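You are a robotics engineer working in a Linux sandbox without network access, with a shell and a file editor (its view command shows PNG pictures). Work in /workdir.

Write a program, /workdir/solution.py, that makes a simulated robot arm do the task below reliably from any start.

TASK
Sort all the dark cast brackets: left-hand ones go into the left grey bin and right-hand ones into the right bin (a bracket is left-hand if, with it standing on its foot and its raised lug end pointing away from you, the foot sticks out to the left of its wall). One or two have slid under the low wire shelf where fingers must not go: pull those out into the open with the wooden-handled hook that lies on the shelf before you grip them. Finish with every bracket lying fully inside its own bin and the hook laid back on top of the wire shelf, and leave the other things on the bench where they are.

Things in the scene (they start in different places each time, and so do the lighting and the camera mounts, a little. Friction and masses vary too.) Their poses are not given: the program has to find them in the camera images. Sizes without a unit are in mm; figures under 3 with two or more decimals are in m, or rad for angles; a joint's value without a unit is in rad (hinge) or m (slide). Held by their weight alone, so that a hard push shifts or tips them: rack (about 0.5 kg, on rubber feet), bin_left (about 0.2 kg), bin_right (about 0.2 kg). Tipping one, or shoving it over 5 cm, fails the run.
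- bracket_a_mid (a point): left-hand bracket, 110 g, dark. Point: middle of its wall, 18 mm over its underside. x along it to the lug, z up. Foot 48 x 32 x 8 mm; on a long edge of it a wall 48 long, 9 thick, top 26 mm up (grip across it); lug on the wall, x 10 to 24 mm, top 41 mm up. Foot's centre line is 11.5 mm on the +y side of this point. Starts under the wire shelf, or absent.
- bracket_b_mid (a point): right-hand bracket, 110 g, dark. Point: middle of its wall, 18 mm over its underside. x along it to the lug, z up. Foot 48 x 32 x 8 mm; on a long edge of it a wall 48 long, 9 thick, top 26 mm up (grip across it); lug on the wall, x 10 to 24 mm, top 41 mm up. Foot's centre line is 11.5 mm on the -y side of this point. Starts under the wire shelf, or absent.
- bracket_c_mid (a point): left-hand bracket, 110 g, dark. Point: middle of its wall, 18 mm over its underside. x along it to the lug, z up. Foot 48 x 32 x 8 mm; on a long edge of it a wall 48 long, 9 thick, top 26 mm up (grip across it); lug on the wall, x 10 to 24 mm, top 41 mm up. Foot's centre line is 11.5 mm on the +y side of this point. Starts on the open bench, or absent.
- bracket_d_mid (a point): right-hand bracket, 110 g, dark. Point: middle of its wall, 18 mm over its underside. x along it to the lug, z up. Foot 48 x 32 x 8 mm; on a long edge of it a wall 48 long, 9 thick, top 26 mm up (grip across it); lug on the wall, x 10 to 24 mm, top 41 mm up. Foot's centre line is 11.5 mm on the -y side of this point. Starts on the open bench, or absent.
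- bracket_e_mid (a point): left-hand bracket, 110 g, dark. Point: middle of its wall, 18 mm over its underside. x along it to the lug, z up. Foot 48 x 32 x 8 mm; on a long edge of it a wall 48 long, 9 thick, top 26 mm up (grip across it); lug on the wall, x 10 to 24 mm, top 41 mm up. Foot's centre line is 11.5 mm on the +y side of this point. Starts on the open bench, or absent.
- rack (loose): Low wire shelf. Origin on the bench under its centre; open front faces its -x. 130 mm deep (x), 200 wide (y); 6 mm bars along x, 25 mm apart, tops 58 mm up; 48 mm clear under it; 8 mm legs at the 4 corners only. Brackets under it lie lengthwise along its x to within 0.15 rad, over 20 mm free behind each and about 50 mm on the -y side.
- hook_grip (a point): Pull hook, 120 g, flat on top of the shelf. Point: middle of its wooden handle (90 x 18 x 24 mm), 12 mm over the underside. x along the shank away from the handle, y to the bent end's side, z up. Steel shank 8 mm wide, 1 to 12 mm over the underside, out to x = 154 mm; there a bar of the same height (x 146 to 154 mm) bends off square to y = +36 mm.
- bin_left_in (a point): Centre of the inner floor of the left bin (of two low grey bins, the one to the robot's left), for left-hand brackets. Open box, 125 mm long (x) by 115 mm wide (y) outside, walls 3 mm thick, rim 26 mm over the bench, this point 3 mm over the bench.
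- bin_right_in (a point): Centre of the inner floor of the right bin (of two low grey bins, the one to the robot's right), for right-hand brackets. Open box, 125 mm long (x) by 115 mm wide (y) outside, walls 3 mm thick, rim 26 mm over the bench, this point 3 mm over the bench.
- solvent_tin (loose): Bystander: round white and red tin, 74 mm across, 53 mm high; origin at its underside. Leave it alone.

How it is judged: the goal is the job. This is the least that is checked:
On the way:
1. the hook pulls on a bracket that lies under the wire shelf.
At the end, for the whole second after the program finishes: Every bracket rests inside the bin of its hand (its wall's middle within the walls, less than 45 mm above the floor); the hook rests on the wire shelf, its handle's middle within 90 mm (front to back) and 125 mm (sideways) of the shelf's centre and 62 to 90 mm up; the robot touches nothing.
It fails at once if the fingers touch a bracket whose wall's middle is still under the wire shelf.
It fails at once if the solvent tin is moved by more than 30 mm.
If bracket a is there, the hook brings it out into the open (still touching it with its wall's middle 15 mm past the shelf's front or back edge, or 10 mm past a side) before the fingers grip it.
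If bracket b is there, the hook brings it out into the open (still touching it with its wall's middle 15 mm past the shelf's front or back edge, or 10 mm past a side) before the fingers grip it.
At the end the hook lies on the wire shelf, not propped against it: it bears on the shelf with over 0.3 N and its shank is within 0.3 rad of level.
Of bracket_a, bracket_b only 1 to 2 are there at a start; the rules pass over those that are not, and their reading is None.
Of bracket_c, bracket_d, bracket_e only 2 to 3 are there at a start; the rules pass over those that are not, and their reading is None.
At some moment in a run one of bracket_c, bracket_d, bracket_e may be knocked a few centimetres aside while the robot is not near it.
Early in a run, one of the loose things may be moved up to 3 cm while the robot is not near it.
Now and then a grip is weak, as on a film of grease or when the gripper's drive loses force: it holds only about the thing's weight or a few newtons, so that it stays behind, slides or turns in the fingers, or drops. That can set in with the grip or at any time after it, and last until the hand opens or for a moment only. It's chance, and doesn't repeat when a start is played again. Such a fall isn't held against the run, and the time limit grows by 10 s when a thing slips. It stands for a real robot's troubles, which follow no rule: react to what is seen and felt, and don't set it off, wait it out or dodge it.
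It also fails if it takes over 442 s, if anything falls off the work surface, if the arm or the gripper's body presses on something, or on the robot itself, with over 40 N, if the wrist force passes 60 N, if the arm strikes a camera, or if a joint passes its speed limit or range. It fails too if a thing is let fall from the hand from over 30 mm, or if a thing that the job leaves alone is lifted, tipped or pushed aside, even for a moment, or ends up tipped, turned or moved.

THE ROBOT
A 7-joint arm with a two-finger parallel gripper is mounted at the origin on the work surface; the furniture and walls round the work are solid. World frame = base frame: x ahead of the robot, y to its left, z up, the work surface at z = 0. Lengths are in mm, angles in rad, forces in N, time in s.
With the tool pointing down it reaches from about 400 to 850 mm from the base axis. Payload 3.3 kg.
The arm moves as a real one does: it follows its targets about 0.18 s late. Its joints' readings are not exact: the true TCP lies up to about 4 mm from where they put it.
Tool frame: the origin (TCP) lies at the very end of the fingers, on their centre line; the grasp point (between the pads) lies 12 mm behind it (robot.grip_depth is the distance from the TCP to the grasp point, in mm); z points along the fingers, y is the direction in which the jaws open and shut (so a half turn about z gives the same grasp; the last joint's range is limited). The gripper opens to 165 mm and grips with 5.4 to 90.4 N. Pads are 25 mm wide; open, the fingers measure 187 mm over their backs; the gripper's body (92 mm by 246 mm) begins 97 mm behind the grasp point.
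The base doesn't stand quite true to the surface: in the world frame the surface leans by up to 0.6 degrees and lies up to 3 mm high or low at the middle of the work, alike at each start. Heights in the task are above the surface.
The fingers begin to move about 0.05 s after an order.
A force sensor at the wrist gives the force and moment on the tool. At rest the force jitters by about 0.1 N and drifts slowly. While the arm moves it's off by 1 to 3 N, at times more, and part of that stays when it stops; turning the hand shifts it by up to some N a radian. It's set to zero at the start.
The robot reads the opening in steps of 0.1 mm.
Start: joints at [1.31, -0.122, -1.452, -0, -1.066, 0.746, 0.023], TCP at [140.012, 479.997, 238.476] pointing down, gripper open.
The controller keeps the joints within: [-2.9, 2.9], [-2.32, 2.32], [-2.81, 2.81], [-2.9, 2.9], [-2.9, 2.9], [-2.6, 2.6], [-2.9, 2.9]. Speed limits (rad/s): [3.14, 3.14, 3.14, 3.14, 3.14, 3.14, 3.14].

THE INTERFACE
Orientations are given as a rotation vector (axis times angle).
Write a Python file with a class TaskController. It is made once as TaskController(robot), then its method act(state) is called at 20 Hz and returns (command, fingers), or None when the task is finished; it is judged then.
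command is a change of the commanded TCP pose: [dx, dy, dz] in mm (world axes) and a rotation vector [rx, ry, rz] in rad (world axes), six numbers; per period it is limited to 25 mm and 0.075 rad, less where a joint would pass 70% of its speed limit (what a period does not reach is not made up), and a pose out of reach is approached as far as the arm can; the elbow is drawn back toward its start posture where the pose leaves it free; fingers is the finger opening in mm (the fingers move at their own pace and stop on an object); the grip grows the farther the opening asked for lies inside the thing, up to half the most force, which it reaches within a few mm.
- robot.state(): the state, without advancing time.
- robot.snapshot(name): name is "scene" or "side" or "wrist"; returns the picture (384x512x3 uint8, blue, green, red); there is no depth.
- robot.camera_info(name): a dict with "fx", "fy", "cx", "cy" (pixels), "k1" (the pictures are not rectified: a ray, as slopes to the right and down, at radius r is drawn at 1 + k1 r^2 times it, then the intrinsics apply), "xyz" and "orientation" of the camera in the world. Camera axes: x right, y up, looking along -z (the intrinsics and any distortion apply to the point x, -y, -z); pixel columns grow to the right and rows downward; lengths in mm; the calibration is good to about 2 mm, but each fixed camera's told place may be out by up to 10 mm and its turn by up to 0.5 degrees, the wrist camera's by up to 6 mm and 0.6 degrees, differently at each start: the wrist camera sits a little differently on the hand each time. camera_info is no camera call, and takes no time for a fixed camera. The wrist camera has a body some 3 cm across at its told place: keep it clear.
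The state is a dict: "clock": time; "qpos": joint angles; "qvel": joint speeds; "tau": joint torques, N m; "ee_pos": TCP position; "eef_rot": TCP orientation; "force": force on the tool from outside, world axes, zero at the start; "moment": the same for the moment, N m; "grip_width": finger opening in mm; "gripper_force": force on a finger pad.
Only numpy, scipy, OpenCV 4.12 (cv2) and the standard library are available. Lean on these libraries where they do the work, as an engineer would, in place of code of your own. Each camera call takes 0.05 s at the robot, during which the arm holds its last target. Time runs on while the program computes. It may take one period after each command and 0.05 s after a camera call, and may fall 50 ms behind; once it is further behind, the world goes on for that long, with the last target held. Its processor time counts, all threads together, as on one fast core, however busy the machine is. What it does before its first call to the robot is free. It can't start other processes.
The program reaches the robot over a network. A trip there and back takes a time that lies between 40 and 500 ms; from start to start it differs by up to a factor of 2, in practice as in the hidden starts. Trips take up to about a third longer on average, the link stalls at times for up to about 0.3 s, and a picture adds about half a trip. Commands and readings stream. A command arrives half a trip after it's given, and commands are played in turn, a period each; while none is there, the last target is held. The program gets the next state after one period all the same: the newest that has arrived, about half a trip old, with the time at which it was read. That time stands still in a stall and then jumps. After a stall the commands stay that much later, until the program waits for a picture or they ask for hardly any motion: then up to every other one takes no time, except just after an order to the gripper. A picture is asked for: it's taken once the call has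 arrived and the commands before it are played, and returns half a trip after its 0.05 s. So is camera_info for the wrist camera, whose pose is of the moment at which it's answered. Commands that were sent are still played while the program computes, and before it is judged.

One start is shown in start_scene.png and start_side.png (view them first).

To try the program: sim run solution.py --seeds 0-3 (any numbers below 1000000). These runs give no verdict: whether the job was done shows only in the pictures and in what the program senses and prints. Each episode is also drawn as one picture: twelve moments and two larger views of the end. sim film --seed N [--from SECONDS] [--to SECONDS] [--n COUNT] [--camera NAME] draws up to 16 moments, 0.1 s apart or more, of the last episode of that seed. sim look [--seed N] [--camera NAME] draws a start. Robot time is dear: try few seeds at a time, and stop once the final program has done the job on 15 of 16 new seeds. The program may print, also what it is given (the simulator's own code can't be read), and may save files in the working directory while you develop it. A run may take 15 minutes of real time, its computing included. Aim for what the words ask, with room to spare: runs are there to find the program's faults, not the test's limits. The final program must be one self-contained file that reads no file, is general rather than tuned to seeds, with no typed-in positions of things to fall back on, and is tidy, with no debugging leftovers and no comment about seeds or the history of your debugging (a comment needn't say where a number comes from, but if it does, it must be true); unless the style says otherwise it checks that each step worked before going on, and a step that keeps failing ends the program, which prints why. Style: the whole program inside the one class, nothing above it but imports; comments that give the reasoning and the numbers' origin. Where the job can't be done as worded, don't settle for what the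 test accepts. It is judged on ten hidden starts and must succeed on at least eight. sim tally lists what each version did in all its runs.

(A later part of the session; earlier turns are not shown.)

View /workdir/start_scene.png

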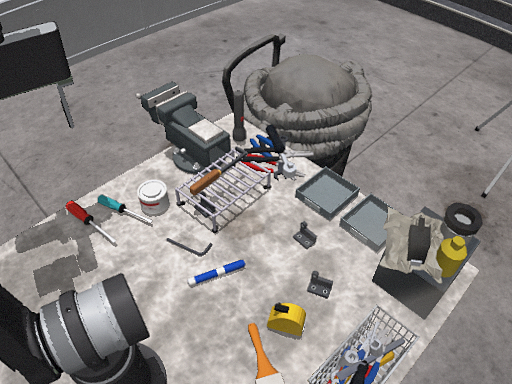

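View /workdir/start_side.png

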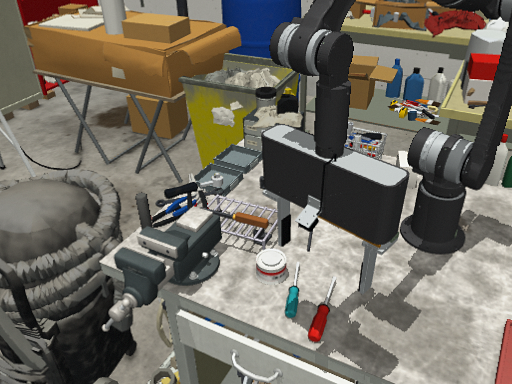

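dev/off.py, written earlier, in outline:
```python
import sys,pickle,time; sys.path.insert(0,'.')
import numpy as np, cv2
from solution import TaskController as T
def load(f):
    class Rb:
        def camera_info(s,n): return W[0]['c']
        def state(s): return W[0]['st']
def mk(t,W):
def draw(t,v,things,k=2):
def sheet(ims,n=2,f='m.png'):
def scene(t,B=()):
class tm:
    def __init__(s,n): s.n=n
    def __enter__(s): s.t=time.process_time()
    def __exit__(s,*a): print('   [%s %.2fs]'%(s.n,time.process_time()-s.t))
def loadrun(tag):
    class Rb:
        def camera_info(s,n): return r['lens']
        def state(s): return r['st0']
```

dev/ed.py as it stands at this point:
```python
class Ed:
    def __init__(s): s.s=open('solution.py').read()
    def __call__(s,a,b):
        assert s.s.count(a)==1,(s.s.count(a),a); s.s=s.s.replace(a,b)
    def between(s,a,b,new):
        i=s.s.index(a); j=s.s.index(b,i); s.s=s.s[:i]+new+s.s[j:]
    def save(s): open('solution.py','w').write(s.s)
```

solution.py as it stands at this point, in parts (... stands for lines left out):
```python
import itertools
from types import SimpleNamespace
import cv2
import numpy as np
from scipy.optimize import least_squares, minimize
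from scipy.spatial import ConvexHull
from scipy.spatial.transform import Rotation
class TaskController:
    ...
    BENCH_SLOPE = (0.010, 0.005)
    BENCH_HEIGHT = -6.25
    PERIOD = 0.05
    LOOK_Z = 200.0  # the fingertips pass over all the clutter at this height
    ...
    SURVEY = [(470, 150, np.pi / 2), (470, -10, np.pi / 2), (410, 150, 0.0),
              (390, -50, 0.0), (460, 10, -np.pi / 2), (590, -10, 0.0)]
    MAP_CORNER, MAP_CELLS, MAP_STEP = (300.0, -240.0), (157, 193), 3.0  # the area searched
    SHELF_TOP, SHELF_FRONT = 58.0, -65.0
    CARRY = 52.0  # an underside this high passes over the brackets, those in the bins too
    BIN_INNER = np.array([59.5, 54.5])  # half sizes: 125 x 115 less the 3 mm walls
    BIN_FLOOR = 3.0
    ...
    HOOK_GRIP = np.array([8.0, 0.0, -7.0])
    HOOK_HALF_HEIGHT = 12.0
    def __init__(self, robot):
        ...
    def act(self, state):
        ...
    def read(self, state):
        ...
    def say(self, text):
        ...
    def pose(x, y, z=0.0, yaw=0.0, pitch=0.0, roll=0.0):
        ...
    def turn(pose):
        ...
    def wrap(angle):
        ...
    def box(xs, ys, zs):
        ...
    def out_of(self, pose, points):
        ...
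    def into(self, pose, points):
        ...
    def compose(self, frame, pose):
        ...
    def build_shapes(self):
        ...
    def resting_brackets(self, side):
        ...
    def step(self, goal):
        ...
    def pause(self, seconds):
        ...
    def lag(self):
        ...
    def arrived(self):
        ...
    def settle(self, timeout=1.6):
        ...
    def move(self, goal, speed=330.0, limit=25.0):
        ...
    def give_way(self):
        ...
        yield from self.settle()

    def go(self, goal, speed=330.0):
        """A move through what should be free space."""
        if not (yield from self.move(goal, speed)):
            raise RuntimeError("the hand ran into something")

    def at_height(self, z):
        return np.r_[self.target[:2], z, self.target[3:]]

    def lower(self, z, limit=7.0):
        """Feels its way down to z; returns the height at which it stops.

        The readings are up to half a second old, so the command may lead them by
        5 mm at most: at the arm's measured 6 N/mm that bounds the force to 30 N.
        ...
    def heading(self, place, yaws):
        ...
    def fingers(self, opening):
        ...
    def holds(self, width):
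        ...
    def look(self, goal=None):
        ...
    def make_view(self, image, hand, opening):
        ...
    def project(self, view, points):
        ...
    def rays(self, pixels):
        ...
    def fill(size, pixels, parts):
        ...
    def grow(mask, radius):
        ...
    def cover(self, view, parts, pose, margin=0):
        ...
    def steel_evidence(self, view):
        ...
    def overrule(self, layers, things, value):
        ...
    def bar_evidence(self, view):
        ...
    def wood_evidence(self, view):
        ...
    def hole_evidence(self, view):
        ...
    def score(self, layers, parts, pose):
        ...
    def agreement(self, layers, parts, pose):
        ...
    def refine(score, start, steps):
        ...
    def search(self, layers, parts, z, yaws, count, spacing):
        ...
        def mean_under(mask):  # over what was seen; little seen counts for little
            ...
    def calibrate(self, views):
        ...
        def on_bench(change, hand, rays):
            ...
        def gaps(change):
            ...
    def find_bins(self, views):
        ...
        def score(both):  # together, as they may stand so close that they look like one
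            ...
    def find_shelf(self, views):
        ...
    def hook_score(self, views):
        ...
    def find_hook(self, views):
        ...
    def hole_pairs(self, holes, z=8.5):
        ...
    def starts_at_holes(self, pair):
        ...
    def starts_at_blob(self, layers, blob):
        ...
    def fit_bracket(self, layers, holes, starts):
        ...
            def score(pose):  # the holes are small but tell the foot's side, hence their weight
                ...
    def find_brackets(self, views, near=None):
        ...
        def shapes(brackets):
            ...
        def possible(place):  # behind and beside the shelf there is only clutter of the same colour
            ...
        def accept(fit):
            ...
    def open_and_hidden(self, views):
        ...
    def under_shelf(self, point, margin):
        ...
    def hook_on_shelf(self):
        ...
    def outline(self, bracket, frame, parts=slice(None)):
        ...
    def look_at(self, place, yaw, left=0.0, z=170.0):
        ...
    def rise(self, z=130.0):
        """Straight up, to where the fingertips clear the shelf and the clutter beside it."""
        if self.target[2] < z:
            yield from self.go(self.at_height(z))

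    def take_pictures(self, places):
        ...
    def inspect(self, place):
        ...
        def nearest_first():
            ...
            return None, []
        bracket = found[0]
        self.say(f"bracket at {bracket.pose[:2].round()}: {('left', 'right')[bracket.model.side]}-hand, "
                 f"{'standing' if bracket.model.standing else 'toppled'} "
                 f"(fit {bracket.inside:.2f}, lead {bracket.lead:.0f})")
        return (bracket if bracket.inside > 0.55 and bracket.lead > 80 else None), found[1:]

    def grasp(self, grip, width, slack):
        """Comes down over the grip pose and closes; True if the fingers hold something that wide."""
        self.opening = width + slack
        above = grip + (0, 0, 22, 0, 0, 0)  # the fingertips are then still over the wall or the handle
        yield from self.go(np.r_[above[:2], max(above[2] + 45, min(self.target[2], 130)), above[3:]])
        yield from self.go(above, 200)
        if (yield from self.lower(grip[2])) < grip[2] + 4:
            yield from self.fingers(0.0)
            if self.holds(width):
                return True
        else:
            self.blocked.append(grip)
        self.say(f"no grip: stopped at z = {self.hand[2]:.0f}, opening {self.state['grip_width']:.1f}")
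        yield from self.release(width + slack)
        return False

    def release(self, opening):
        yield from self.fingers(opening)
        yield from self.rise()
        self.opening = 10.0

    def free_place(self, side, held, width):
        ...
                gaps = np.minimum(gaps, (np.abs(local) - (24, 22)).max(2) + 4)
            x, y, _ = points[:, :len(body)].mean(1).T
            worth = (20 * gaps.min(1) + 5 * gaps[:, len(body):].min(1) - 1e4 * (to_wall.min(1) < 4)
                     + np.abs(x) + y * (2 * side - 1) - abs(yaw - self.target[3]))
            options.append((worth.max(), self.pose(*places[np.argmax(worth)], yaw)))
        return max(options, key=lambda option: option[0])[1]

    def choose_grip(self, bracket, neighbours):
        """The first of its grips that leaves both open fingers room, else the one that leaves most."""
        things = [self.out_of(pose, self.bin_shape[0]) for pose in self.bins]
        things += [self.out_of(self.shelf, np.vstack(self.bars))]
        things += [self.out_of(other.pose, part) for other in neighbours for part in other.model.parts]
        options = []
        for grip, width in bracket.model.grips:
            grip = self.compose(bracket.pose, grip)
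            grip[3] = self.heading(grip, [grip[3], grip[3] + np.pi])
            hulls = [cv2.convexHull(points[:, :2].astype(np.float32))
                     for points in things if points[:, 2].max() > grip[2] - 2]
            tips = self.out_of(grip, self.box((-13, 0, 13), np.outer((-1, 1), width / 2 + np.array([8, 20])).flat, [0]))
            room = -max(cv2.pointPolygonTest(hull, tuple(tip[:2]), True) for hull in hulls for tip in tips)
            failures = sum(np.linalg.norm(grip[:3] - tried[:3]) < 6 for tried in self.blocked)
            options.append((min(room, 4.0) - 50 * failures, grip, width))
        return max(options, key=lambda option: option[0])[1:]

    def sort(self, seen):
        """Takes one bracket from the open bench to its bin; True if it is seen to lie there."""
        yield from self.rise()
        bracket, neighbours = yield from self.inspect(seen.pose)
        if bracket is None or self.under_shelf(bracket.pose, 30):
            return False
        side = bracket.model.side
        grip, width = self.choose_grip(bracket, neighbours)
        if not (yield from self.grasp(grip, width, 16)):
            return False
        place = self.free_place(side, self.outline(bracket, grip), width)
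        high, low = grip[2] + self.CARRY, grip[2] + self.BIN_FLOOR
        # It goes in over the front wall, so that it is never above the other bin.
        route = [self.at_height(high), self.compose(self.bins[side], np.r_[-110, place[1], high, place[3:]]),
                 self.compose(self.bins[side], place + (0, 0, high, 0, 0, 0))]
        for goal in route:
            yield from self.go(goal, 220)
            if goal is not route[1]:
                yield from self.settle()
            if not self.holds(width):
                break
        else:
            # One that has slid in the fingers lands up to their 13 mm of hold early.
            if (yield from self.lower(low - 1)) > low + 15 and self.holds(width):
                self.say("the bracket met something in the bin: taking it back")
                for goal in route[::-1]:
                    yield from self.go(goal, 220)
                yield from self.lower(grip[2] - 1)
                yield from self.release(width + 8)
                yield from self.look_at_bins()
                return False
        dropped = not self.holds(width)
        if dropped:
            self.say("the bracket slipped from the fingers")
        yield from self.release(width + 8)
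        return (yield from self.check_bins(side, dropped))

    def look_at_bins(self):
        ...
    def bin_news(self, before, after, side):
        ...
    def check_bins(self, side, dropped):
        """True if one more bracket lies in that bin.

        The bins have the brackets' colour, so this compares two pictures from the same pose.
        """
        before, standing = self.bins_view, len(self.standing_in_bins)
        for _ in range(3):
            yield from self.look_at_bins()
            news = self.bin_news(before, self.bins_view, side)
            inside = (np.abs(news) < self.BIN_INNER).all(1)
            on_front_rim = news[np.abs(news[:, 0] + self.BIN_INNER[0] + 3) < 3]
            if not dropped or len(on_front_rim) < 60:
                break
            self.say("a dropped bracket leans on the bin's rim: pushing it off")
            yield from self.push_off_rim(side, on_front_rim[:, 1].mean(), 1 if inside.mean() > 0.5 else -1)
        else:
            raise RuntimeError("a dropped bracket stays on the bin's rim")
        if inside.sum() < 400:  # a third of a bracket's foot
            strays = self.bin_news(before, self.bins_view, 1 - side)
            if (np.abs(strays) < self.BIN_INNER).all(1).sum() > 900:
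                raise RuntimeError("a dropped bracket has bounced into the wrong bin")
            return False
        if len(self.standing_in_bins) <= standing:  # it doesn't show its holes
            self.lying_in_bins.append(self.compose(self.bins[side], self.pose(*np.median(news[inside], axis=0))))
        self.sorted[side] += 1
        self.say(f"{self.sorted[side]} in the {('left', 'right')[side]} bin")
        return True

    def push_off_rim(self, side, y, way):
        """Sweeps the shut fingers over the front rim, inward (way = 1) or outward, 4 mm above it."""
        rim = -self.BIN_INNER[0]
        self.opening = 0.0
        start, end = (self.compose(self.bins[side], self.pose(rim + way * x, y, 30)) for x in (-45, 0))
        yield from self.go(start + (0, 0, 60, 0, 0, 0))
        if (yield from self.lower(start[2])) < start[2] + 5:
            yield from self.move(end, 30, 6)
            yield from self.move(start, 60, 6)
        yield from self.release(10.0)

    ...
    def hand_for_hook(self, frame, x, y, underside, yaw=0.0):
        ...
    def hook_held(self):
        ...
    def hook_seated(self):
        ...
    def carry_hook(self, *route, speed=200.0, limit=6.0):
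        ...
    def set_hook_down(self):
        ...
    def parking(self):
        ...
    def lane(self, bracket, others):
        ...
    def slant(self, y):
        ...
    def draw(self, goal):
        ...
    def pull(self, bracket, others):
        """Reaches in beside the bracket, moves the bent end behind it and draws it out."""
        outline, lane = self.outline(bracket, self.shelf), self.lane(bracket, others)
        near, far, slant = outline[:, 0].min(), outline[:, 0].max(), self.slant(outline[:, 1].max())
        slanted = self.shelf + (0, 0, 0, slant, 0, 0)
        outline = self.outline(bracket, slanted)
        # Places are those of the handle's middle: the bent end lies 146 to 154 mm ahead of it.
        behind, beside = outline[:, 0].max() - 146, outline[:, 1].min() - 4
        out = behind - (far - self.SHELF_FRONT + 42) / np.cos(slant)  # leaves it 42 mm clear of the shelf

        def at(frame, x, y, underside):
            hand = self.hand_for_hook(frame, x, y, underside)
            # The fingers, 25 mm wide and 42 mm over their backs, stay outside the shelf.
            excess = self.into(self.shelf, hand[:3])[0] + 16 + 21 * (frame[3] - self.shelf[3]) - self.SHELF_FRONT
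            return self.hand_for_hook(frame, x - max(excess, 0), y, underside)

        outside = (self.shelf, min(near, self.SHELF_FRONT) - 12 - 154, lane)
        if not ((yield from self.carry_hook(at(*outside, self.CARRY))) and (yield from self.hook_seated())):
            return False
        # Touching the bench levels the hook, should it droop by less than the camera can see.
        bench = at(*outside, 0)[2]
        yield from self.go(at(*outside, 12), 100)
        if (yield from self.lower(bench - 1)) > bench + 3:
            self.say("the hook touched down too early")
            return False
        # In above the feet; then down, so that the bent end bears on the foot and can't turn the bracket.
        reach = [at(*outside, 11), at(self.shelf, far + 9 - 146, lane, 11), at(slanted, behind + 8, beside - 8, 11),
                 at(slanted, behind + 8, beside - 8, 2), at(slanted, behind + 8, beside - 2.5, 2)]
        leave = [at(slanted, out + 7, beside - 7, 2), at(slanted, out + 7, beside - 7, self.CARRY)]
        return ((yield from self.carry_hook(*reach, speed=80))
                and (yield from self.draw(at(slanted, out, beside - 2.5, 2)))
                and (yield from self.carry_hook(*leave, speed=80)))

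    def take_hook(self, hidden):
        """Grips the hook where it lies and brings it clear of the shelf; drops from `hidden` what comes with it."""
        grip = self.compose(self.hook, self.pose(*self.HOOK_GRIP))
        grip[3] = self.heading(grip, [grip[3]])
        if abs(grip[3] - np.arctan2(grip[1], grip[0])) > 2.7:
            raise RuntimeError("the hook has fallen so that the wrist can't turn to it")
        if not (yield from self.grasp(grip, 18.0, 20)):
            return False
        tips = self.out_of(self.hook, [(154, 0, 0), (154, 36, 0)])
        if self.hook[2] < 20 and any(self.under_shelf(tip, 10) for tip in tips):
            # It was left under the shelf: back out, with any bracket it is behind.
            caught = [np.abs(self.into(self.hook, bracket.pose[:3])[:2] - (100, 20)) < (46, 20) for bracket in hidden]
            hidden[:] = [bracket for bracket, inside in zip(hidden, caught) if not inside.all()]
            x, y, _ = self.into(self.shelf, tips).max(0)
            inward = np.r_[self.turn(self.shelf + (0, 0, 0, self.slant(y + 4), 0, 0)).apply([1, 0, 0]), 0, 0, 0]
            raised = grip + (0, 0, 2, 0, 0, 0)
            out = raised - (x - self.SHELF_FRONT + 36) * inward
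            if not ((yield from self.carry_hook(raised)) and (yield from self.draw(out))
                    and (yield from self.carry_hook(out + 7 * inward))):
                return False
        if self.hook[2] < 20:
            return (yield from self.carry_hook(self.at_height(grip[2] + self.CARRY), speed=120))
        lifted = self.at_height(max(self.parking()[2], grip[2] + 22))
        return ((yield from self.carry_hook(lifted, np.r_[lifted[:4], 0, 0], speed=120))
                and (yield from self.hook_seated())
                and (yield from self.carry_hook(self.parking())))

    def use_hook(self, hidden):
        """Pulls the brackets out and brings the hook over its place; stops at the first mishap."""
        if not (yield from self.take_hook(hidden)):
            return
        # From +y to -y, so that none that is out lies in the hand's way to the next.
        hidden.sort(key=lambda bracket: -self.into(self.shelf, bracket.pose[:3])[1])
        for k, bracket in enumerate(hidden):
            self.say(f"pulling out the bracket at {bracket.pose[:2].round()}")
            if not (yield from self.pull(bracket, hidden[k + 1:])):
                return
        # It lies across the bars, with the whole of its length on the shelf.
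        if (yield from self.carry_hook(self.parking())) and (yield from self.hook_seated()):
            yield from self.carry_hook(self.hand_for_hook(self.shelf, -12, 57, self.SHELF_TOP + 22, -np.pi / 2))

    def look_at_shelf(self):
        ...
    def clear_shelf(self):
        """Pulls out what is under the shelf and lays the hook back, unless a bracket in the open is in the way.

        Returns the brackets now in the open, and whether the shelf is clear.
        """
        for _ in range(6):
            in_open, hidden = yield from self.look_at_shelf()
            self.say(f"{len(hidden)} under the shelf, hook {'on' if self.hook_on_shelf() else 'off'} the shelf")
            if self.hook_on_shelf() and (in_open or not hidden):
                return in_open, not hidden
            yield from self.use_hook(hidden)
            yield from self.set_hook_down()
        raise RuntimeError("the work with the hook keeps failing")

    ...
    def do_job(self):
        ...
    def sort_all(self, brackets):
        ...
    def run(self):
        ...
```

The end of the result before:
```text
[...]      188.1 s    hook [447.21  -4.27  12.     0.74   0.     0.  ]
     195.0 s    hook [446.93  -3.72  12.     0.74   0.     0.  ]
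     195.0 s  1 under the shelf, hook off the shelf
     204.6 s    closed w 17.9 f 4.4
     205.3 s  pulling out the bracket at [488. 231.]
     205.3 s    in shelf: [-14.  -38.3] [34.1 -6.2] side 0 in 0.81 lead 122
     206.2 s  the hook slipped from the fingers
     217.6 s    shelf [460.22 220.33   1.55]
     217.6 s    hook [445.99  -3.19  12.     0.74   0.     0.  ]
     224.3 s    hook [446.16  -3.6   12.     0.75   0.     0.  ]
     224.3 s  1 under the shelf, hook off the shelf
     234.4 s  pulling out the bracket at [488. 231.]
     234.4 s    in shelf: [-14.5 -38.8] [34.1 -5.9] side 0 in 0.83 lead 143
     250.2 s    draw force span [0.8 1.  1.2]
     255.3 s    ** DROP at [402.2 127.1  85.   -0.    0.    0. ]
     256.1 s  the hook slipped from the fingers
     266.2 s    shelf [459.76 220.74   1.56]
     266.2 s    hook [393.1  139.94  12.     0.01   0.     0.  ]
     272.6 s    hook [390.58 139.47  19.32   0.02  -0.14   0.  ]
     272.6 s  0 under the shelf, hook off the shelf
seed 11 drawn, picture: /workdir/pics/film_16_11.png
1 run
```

```bash
cd /workdir; sim film --seed 11 --from 254.5 --to 277.5 --n 16 --camera scene; sim film --seed 11 --from 275 --to 277.5 --n 8 --camera wrist;  python3 - <<'E'
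import sys; sys.path.insert(0,'dev')
from off import *
t,V,r=loadrun('fa')
sheet([cv2.putText(np.clip(v.image*1.4,0,255).astype(np.uint8),'%.0f'%(v.t),(90,370),0,.8,(0,0,255),2) for i,v in enumerate(V) if (abs(v.hand[0]-590)<2 and v.t>140) or (abs(v.hand[2]-110)<2 and v.t>140) or 100<v.t<108][:20],4)
E
ls -t pics | head -3
```

View /workdir/m.png

View /workdir/pics/film_16_11.png

```text
picture: /workdir/pics/part_7_11.png
picture: /workdir/pics/part_8_11.png
part_8_11.png
part_7_11.png
film_16_11.png
```

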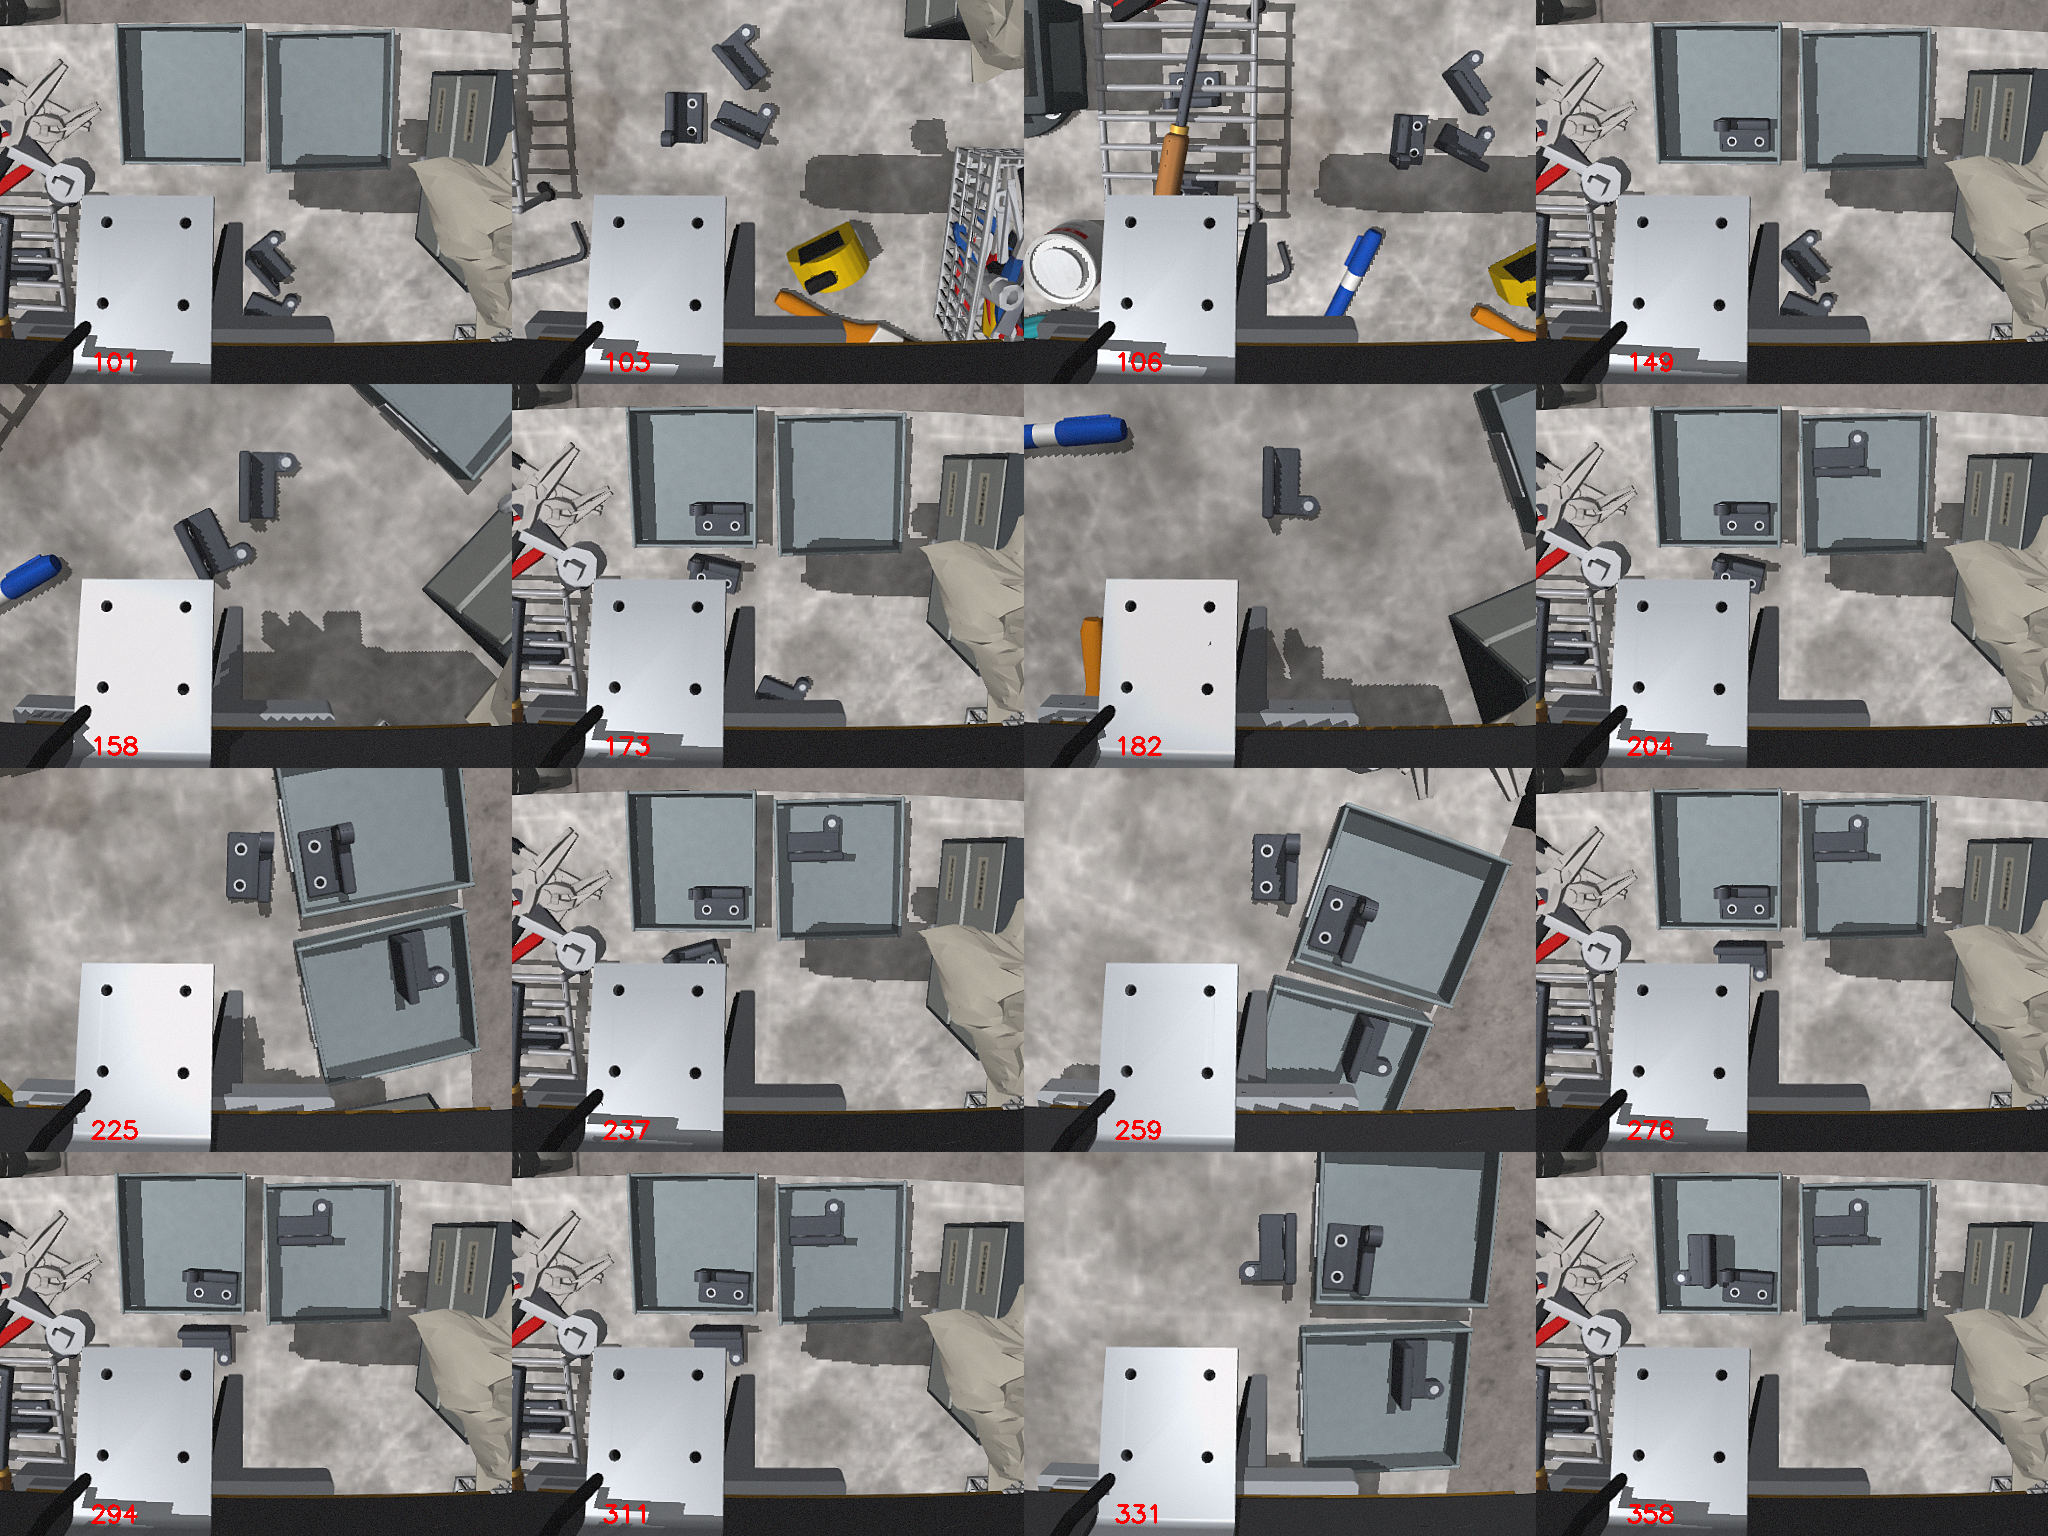

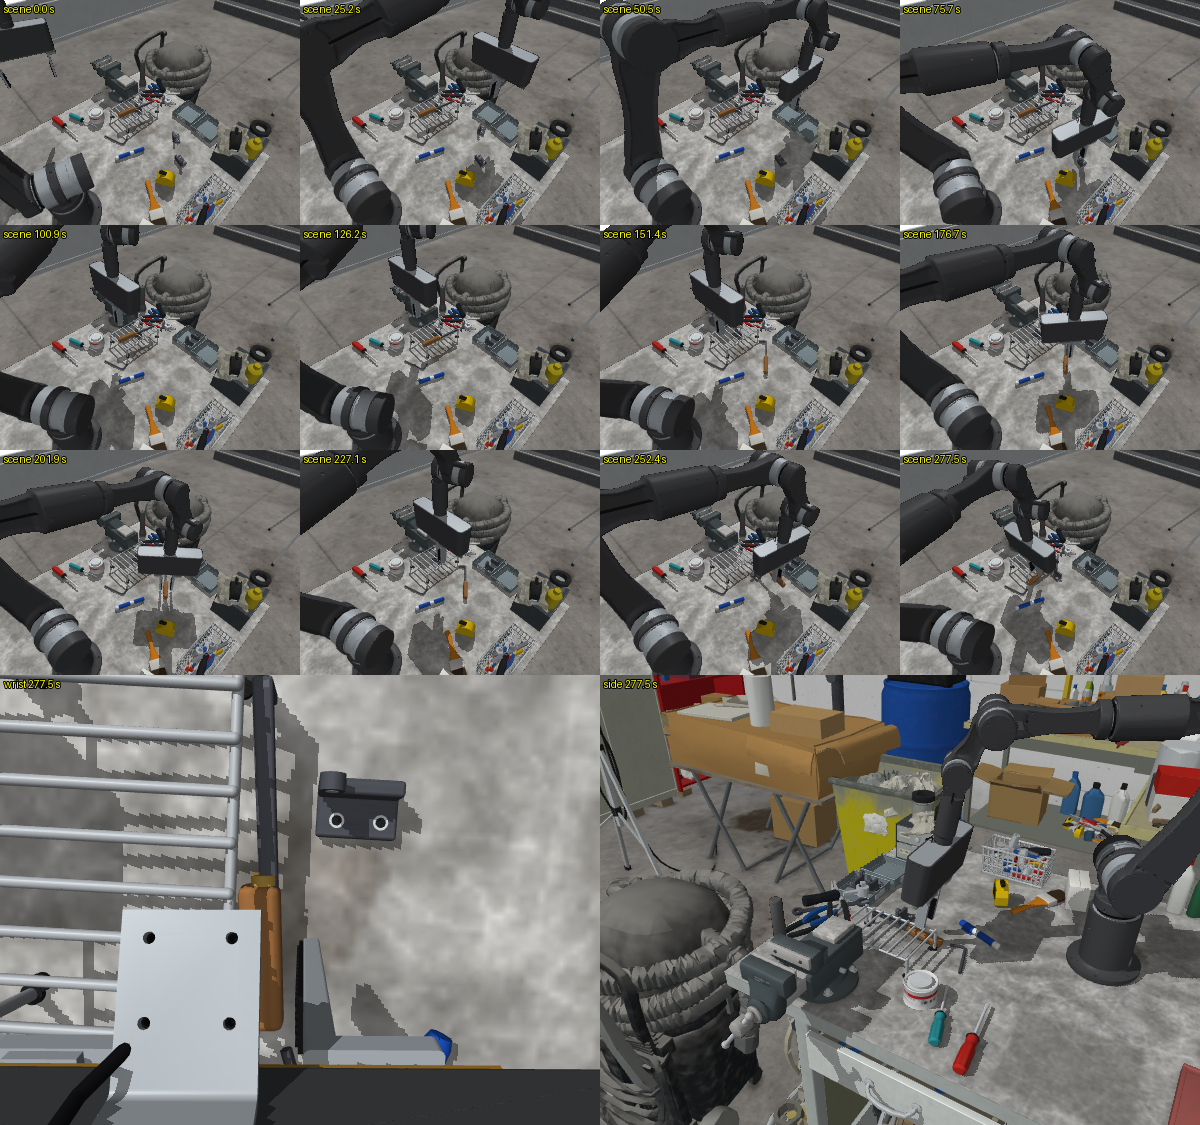

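```bash
cd /workdir; python3 - <<'E'
import sys; sys.path.insert(0,'dev')
from ed import Ed
rep=Ed()
rep('''    def at_height(self, z):
        return np.r_[self.target[:2], z, self.target[3:]]
''','''    def at_height(self, z, pose=None):
        """The pose (by default the commanded one) moved along the fingers to height z."""
        pose = self.target if pose is None else pose
        axis = self.turn(pose).apply([0, 0, 1])
        return np.r_[pose[:3] + axis * (z - pose[2]) / axis[2], pose[3:]]
''')
rep("Straight up, to where","Back along the fingers, to where")
rep.between("    def grasp(","    def release(",'''    def finger_room(self, grip, opening, brackets):
        """How far the fingers, 25 x 11 mm and coming straight down, pass from what stands higher than they go."""
        things = [self.out_of(pose, self.bin_shape[0]) for pose in self.bins]
        things += [self.out_of(self.shelf, np.vstack(self.bars))]
        things += [self.out_of(bracket.pose, part) for bracket in brackets for part in bracket.model.parts]
        hulls = [cv2.convexHull(points[:, :2].astype(np.float32)) for points in things
                 if points[:, 2].max() > grip[2] - 2]
        across = [side * (opening / 2 + depth) for side in (-1, 1) for depth in (0, 12)]
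        tips = self.out_of(grip, self.box((-13, 0, 13), across, [0]))
        return min([-cv2.pointPolygonTest(hull, tuple(tip[:2]), True) for hull in hulls for tip in tips] + [99.0])

    def grasp(self, grip, width, slack, room):
        """Comes down on the grip pose and closes; True if the fingers hold something that wide."""
        self.opening = width + slack
        # It feels its way from just over the wall or the handle, or from over the shelf if room is short.
        above = max(grip[2] + 22, self.SHELF_TOP + 14 if room < 4 else 0)
        yield from self.go(self.at_height(np.clip(self.target[2], above + 30, 130), grip))
        yield from self.go(self.at_height(above, grip), 200)
        if (yield from self.lower(grip[2])) > grip[2] + 4:
            self.blocked.append(grip)
        else:
            for _ in range(3):
                yield from self.fingers(0.0)
                if not self.holds(width):
                    break
                if self.state["gripper_force"] > 15:  # a sound grip reads 45 N
                    return True
                self.say(f"the grip has only {self.state['gripper_force']:.0f} N: gripping again")
                yield from self.fingers(width + slack)
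        self.say(f"no grip: stopped at z = {self.hand[2]:.0f}, opening {self.state['grip_width']:.1f}")
        yield from self.release(width + slack)
        return False

''')
rep.between("    def choose_grip","    def sort(",'''    def choose_grip(self, bracket, neighbours):
        """(pose, width, room) of the first grip that leaves the fingers room, else of the one that leaves most."""
        options = []
        for grip, width in bracket.model.grips:
            grip = self.compose(bracket.pose, grip)
            grip[3] = self.heading(grip, [grip[3], grip[3] + np.pi])
            failures = sum(np.linalg.norm(grip[:3] - tried[:3]) < 6 for tried in self.blocked)
            options.append((grip, width, min(self.finger_room(grip, width + 16, neighbours), 4.0) - 50 * failures))
        return max(options, key=lambda option: option[2])

''')
rep("grip, width = self.choose_grip","grip, width, room = self.choose_grip")
rep("self.grasp(grip, width, 16)","self.grasp(grip, width, 16, room)")
rep("if not dropped or len(on_front_rim) < 60:","if not dropped or inside.sum() < 400 or len(on_front_rim) < 60:")
rep("on_front_rim[:, 1].mean(), 1 if inside.mean() > 0.5 else -1)","on_front_rim[:, 1].mean())")
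rep("pushing it off","pushing it in")
rep("def push_off_rim(self, side, y, way):","def push_off_rim(self, side, y):")
rep("over the front rim, inward (way = 1) or outward, 4 mm above it.","inward over the front rim, 4 mm above it.")
rep("rim + way * x","rim + x")
rep('''                and (yield from self.draw(at(slanted, out, beside - 2.5, 2)))
''','''                and (yield from self.draw(at(slanted, out, beside - 2.5, 2)))
                and (yield from self.hook_seated())  # had it slid, it would now lift the shelf
''')
rep("    def take_hook(self, hidden):",'''    def drag_hook_clear(self, grip, room):
        """Frees a hook that fell too near the shelf for a finger, by leaning the hand away from the shelf."""
        away = -np.sign(self.into(grip, self.shelf[:3])[1])
        lean = np.r_[grip[:2], grip[2] + 10, grip[3], 0, -0.55 * away]  # higher, as the outer finger dips
        shift = np.r_[self.turn(grip).apply([0, away * (8 - room), 0]) * (1, 1, 0), 0, 0, 0]
        if (yield from self.grasp(lean, 20.0, 10, room)):
            yield from self.carry_hook(lean + shift, speed=40)
            yield from self.release(30.0)

    def take_hook(self, in_open, hidden):''')
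rep('''        if not (yield from self.grasp(grip, 18.0, 20)):
            return False
''','''        slack = 20 if self.finger_room(grip, 38, in_open) > 2 else 10
        room = self.finger_room(grip, 18 + slack, in_open)
        beside_shelf = self.under_shelf(grip, 30) and abs(np.sin(grip[3] - self.shelf[3])) > 0.5
        if room < 0 and beside_shelf:
            self.say("the hook lies against the shelf: dragging it clear")
            yield from self.drag_hook_clear(grip, room)
            return False
        if not (yield from self.grasp(grip, 18.0, slack, room)):
            return False
''')
rep("def use_hook(self, hidden):","def use_hook(self, in_open, hidden):")
rep("self.take_hook(hidden)","self.take_hook(in_open, hidden)")
rep("self.use_hook(hidden)","self.use_hook(in_open, hidden)")
rep('''        if self.hook[2] < 20:
            return (yield from self.carry_hook(self.at_height(grip[2] + self.CARRY), speed=120))
''','''        if self.hook[2] == self.HOOK_HALF_HEIGHT:  # flat on the bench
            return (yield from self.carry_hook(self.at_height(grip[2] + self.CARRY), speed=120))
''')
rep('''        if self.hook[2] < 20 and any(self.under_shelf(tip, 10) for tip in tips):
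''','''        if tips[:, 2].max() < 45 and any(self.under_shelf(tip, 10) for tip in tips):
''')
rep.save()
E
grep -n "def take_hook" -A42 solution.py
```

```text
983:    def take_hook(self, in_open, hidden):
984-        """Grips the hook where it lies and brings it clear of the shelf; drops from `hidden` what comes with it."""
985-        grip = self.compose(self.hook, self.pose(*self.HOOK_GRIP))
986-        grip[3] = self.heading(grip, [grip[3]])
987-        if abs(grip[3] - np.arctan2(grip[1], grip[0])) > 2.7:
988-            raise RuntimeError("the hook has fallen so that the wrist can't turn to it")
989-        slack = 20 if self.finger_room(grip, 38, in_open) > 2 else 10
990-        room = self.finger_room(grip, 18 + slack, in_open)
991-        beside_shelf = self.under_shelf(grip, 30) and abs(np.sin(grip[3] - self.shelf[3])) > 0.5
992-        if room < 0 and beside_shelf:
993-            self.say("the hook lies against the shelf: dragging it clear")
994-            yield from self.drag_hook_clear(grip, room)
995-            return False
996-        if not (yield from self.grasp(grip, 18.0, slack, room)):
997-            return False
998-        tips = self.out_of(self.hook, [(154, 0, 0), (154, 36, 0)])
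999-        if tips[:, 2].max() < 45 and any(self.under_shelf(tip, 10) for tip in tips):
1000-            # It was left under the shelf: back out, with any bracket it is behind.
1001-            caught = [np.abs(self.into(self.hook, bracket.pose[:3])[:2] - (100, 20)) < (46, 20) for bracket in hidden]
1002-            hidden[:] = [bracket for bracket, inside in zip(hidden, caught) if not inside.all()]
1003-            x, y, _ = self.into(self.shelf, tips).max(0)
1004-            inward = np.r_[self.turn(self.shelf + (0, 0, 0, self.slant(y + 4), 0, 0)).apply([1, 0, 0]), 0, 0, 0]
1005-            raised = grip + (0, 0, 2, 0, 0, 0)
1006-            out = raised - (x - self.SHELF_FRONT + 36) * inward
1007-            if not ((yield from self.carry_hook(raised)) and (yield from self.draw(out))
1008-                    and (yield from self.carry_hook(out + 7 * inward))):
1009-                return False
1010-        if self.hook[2] == self.HOOK_HALF_HEIGHT:  # flat on the bench
1011-            return (yield from self.carry_hook(self.at_height(grip[2] + self.CARRY), speed=120))
1012-        lifted = self.at_height(max(self.parking()[2], grip[2] + 22))
1013-        return ((yield from self.carry_hook(lifted, np.r_[lifted[:4], 0, 0], speed=120))
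1014-                and (yield from self.hook_seated())
1015-                and (yield from self.carry_hook(self.parking())))
1016-
1017-    def use_hook(self, in_open, hidden):
1018-        """Pulls the brackets out and brings the hook over its place; stops at the first mishap."""
1019-        if not (yield from self.take_hook(in_open, hidden)):
1020-            return
1021-        # From +y to -y, so that none that is out lies in the hand's way to the next.
1022-        hidden.sort(key=lambda bracket: -self.into(self.shelf, bracket.pose[:3])[1])
1023-        for k, bracket in enumerate(hidden):
1024-            self.say(f"pulling out the bracket at {bracket.pose[:2].round()}")
1025-            if not (yield from self.pull(bracket, hidden[k + 1:])):
```

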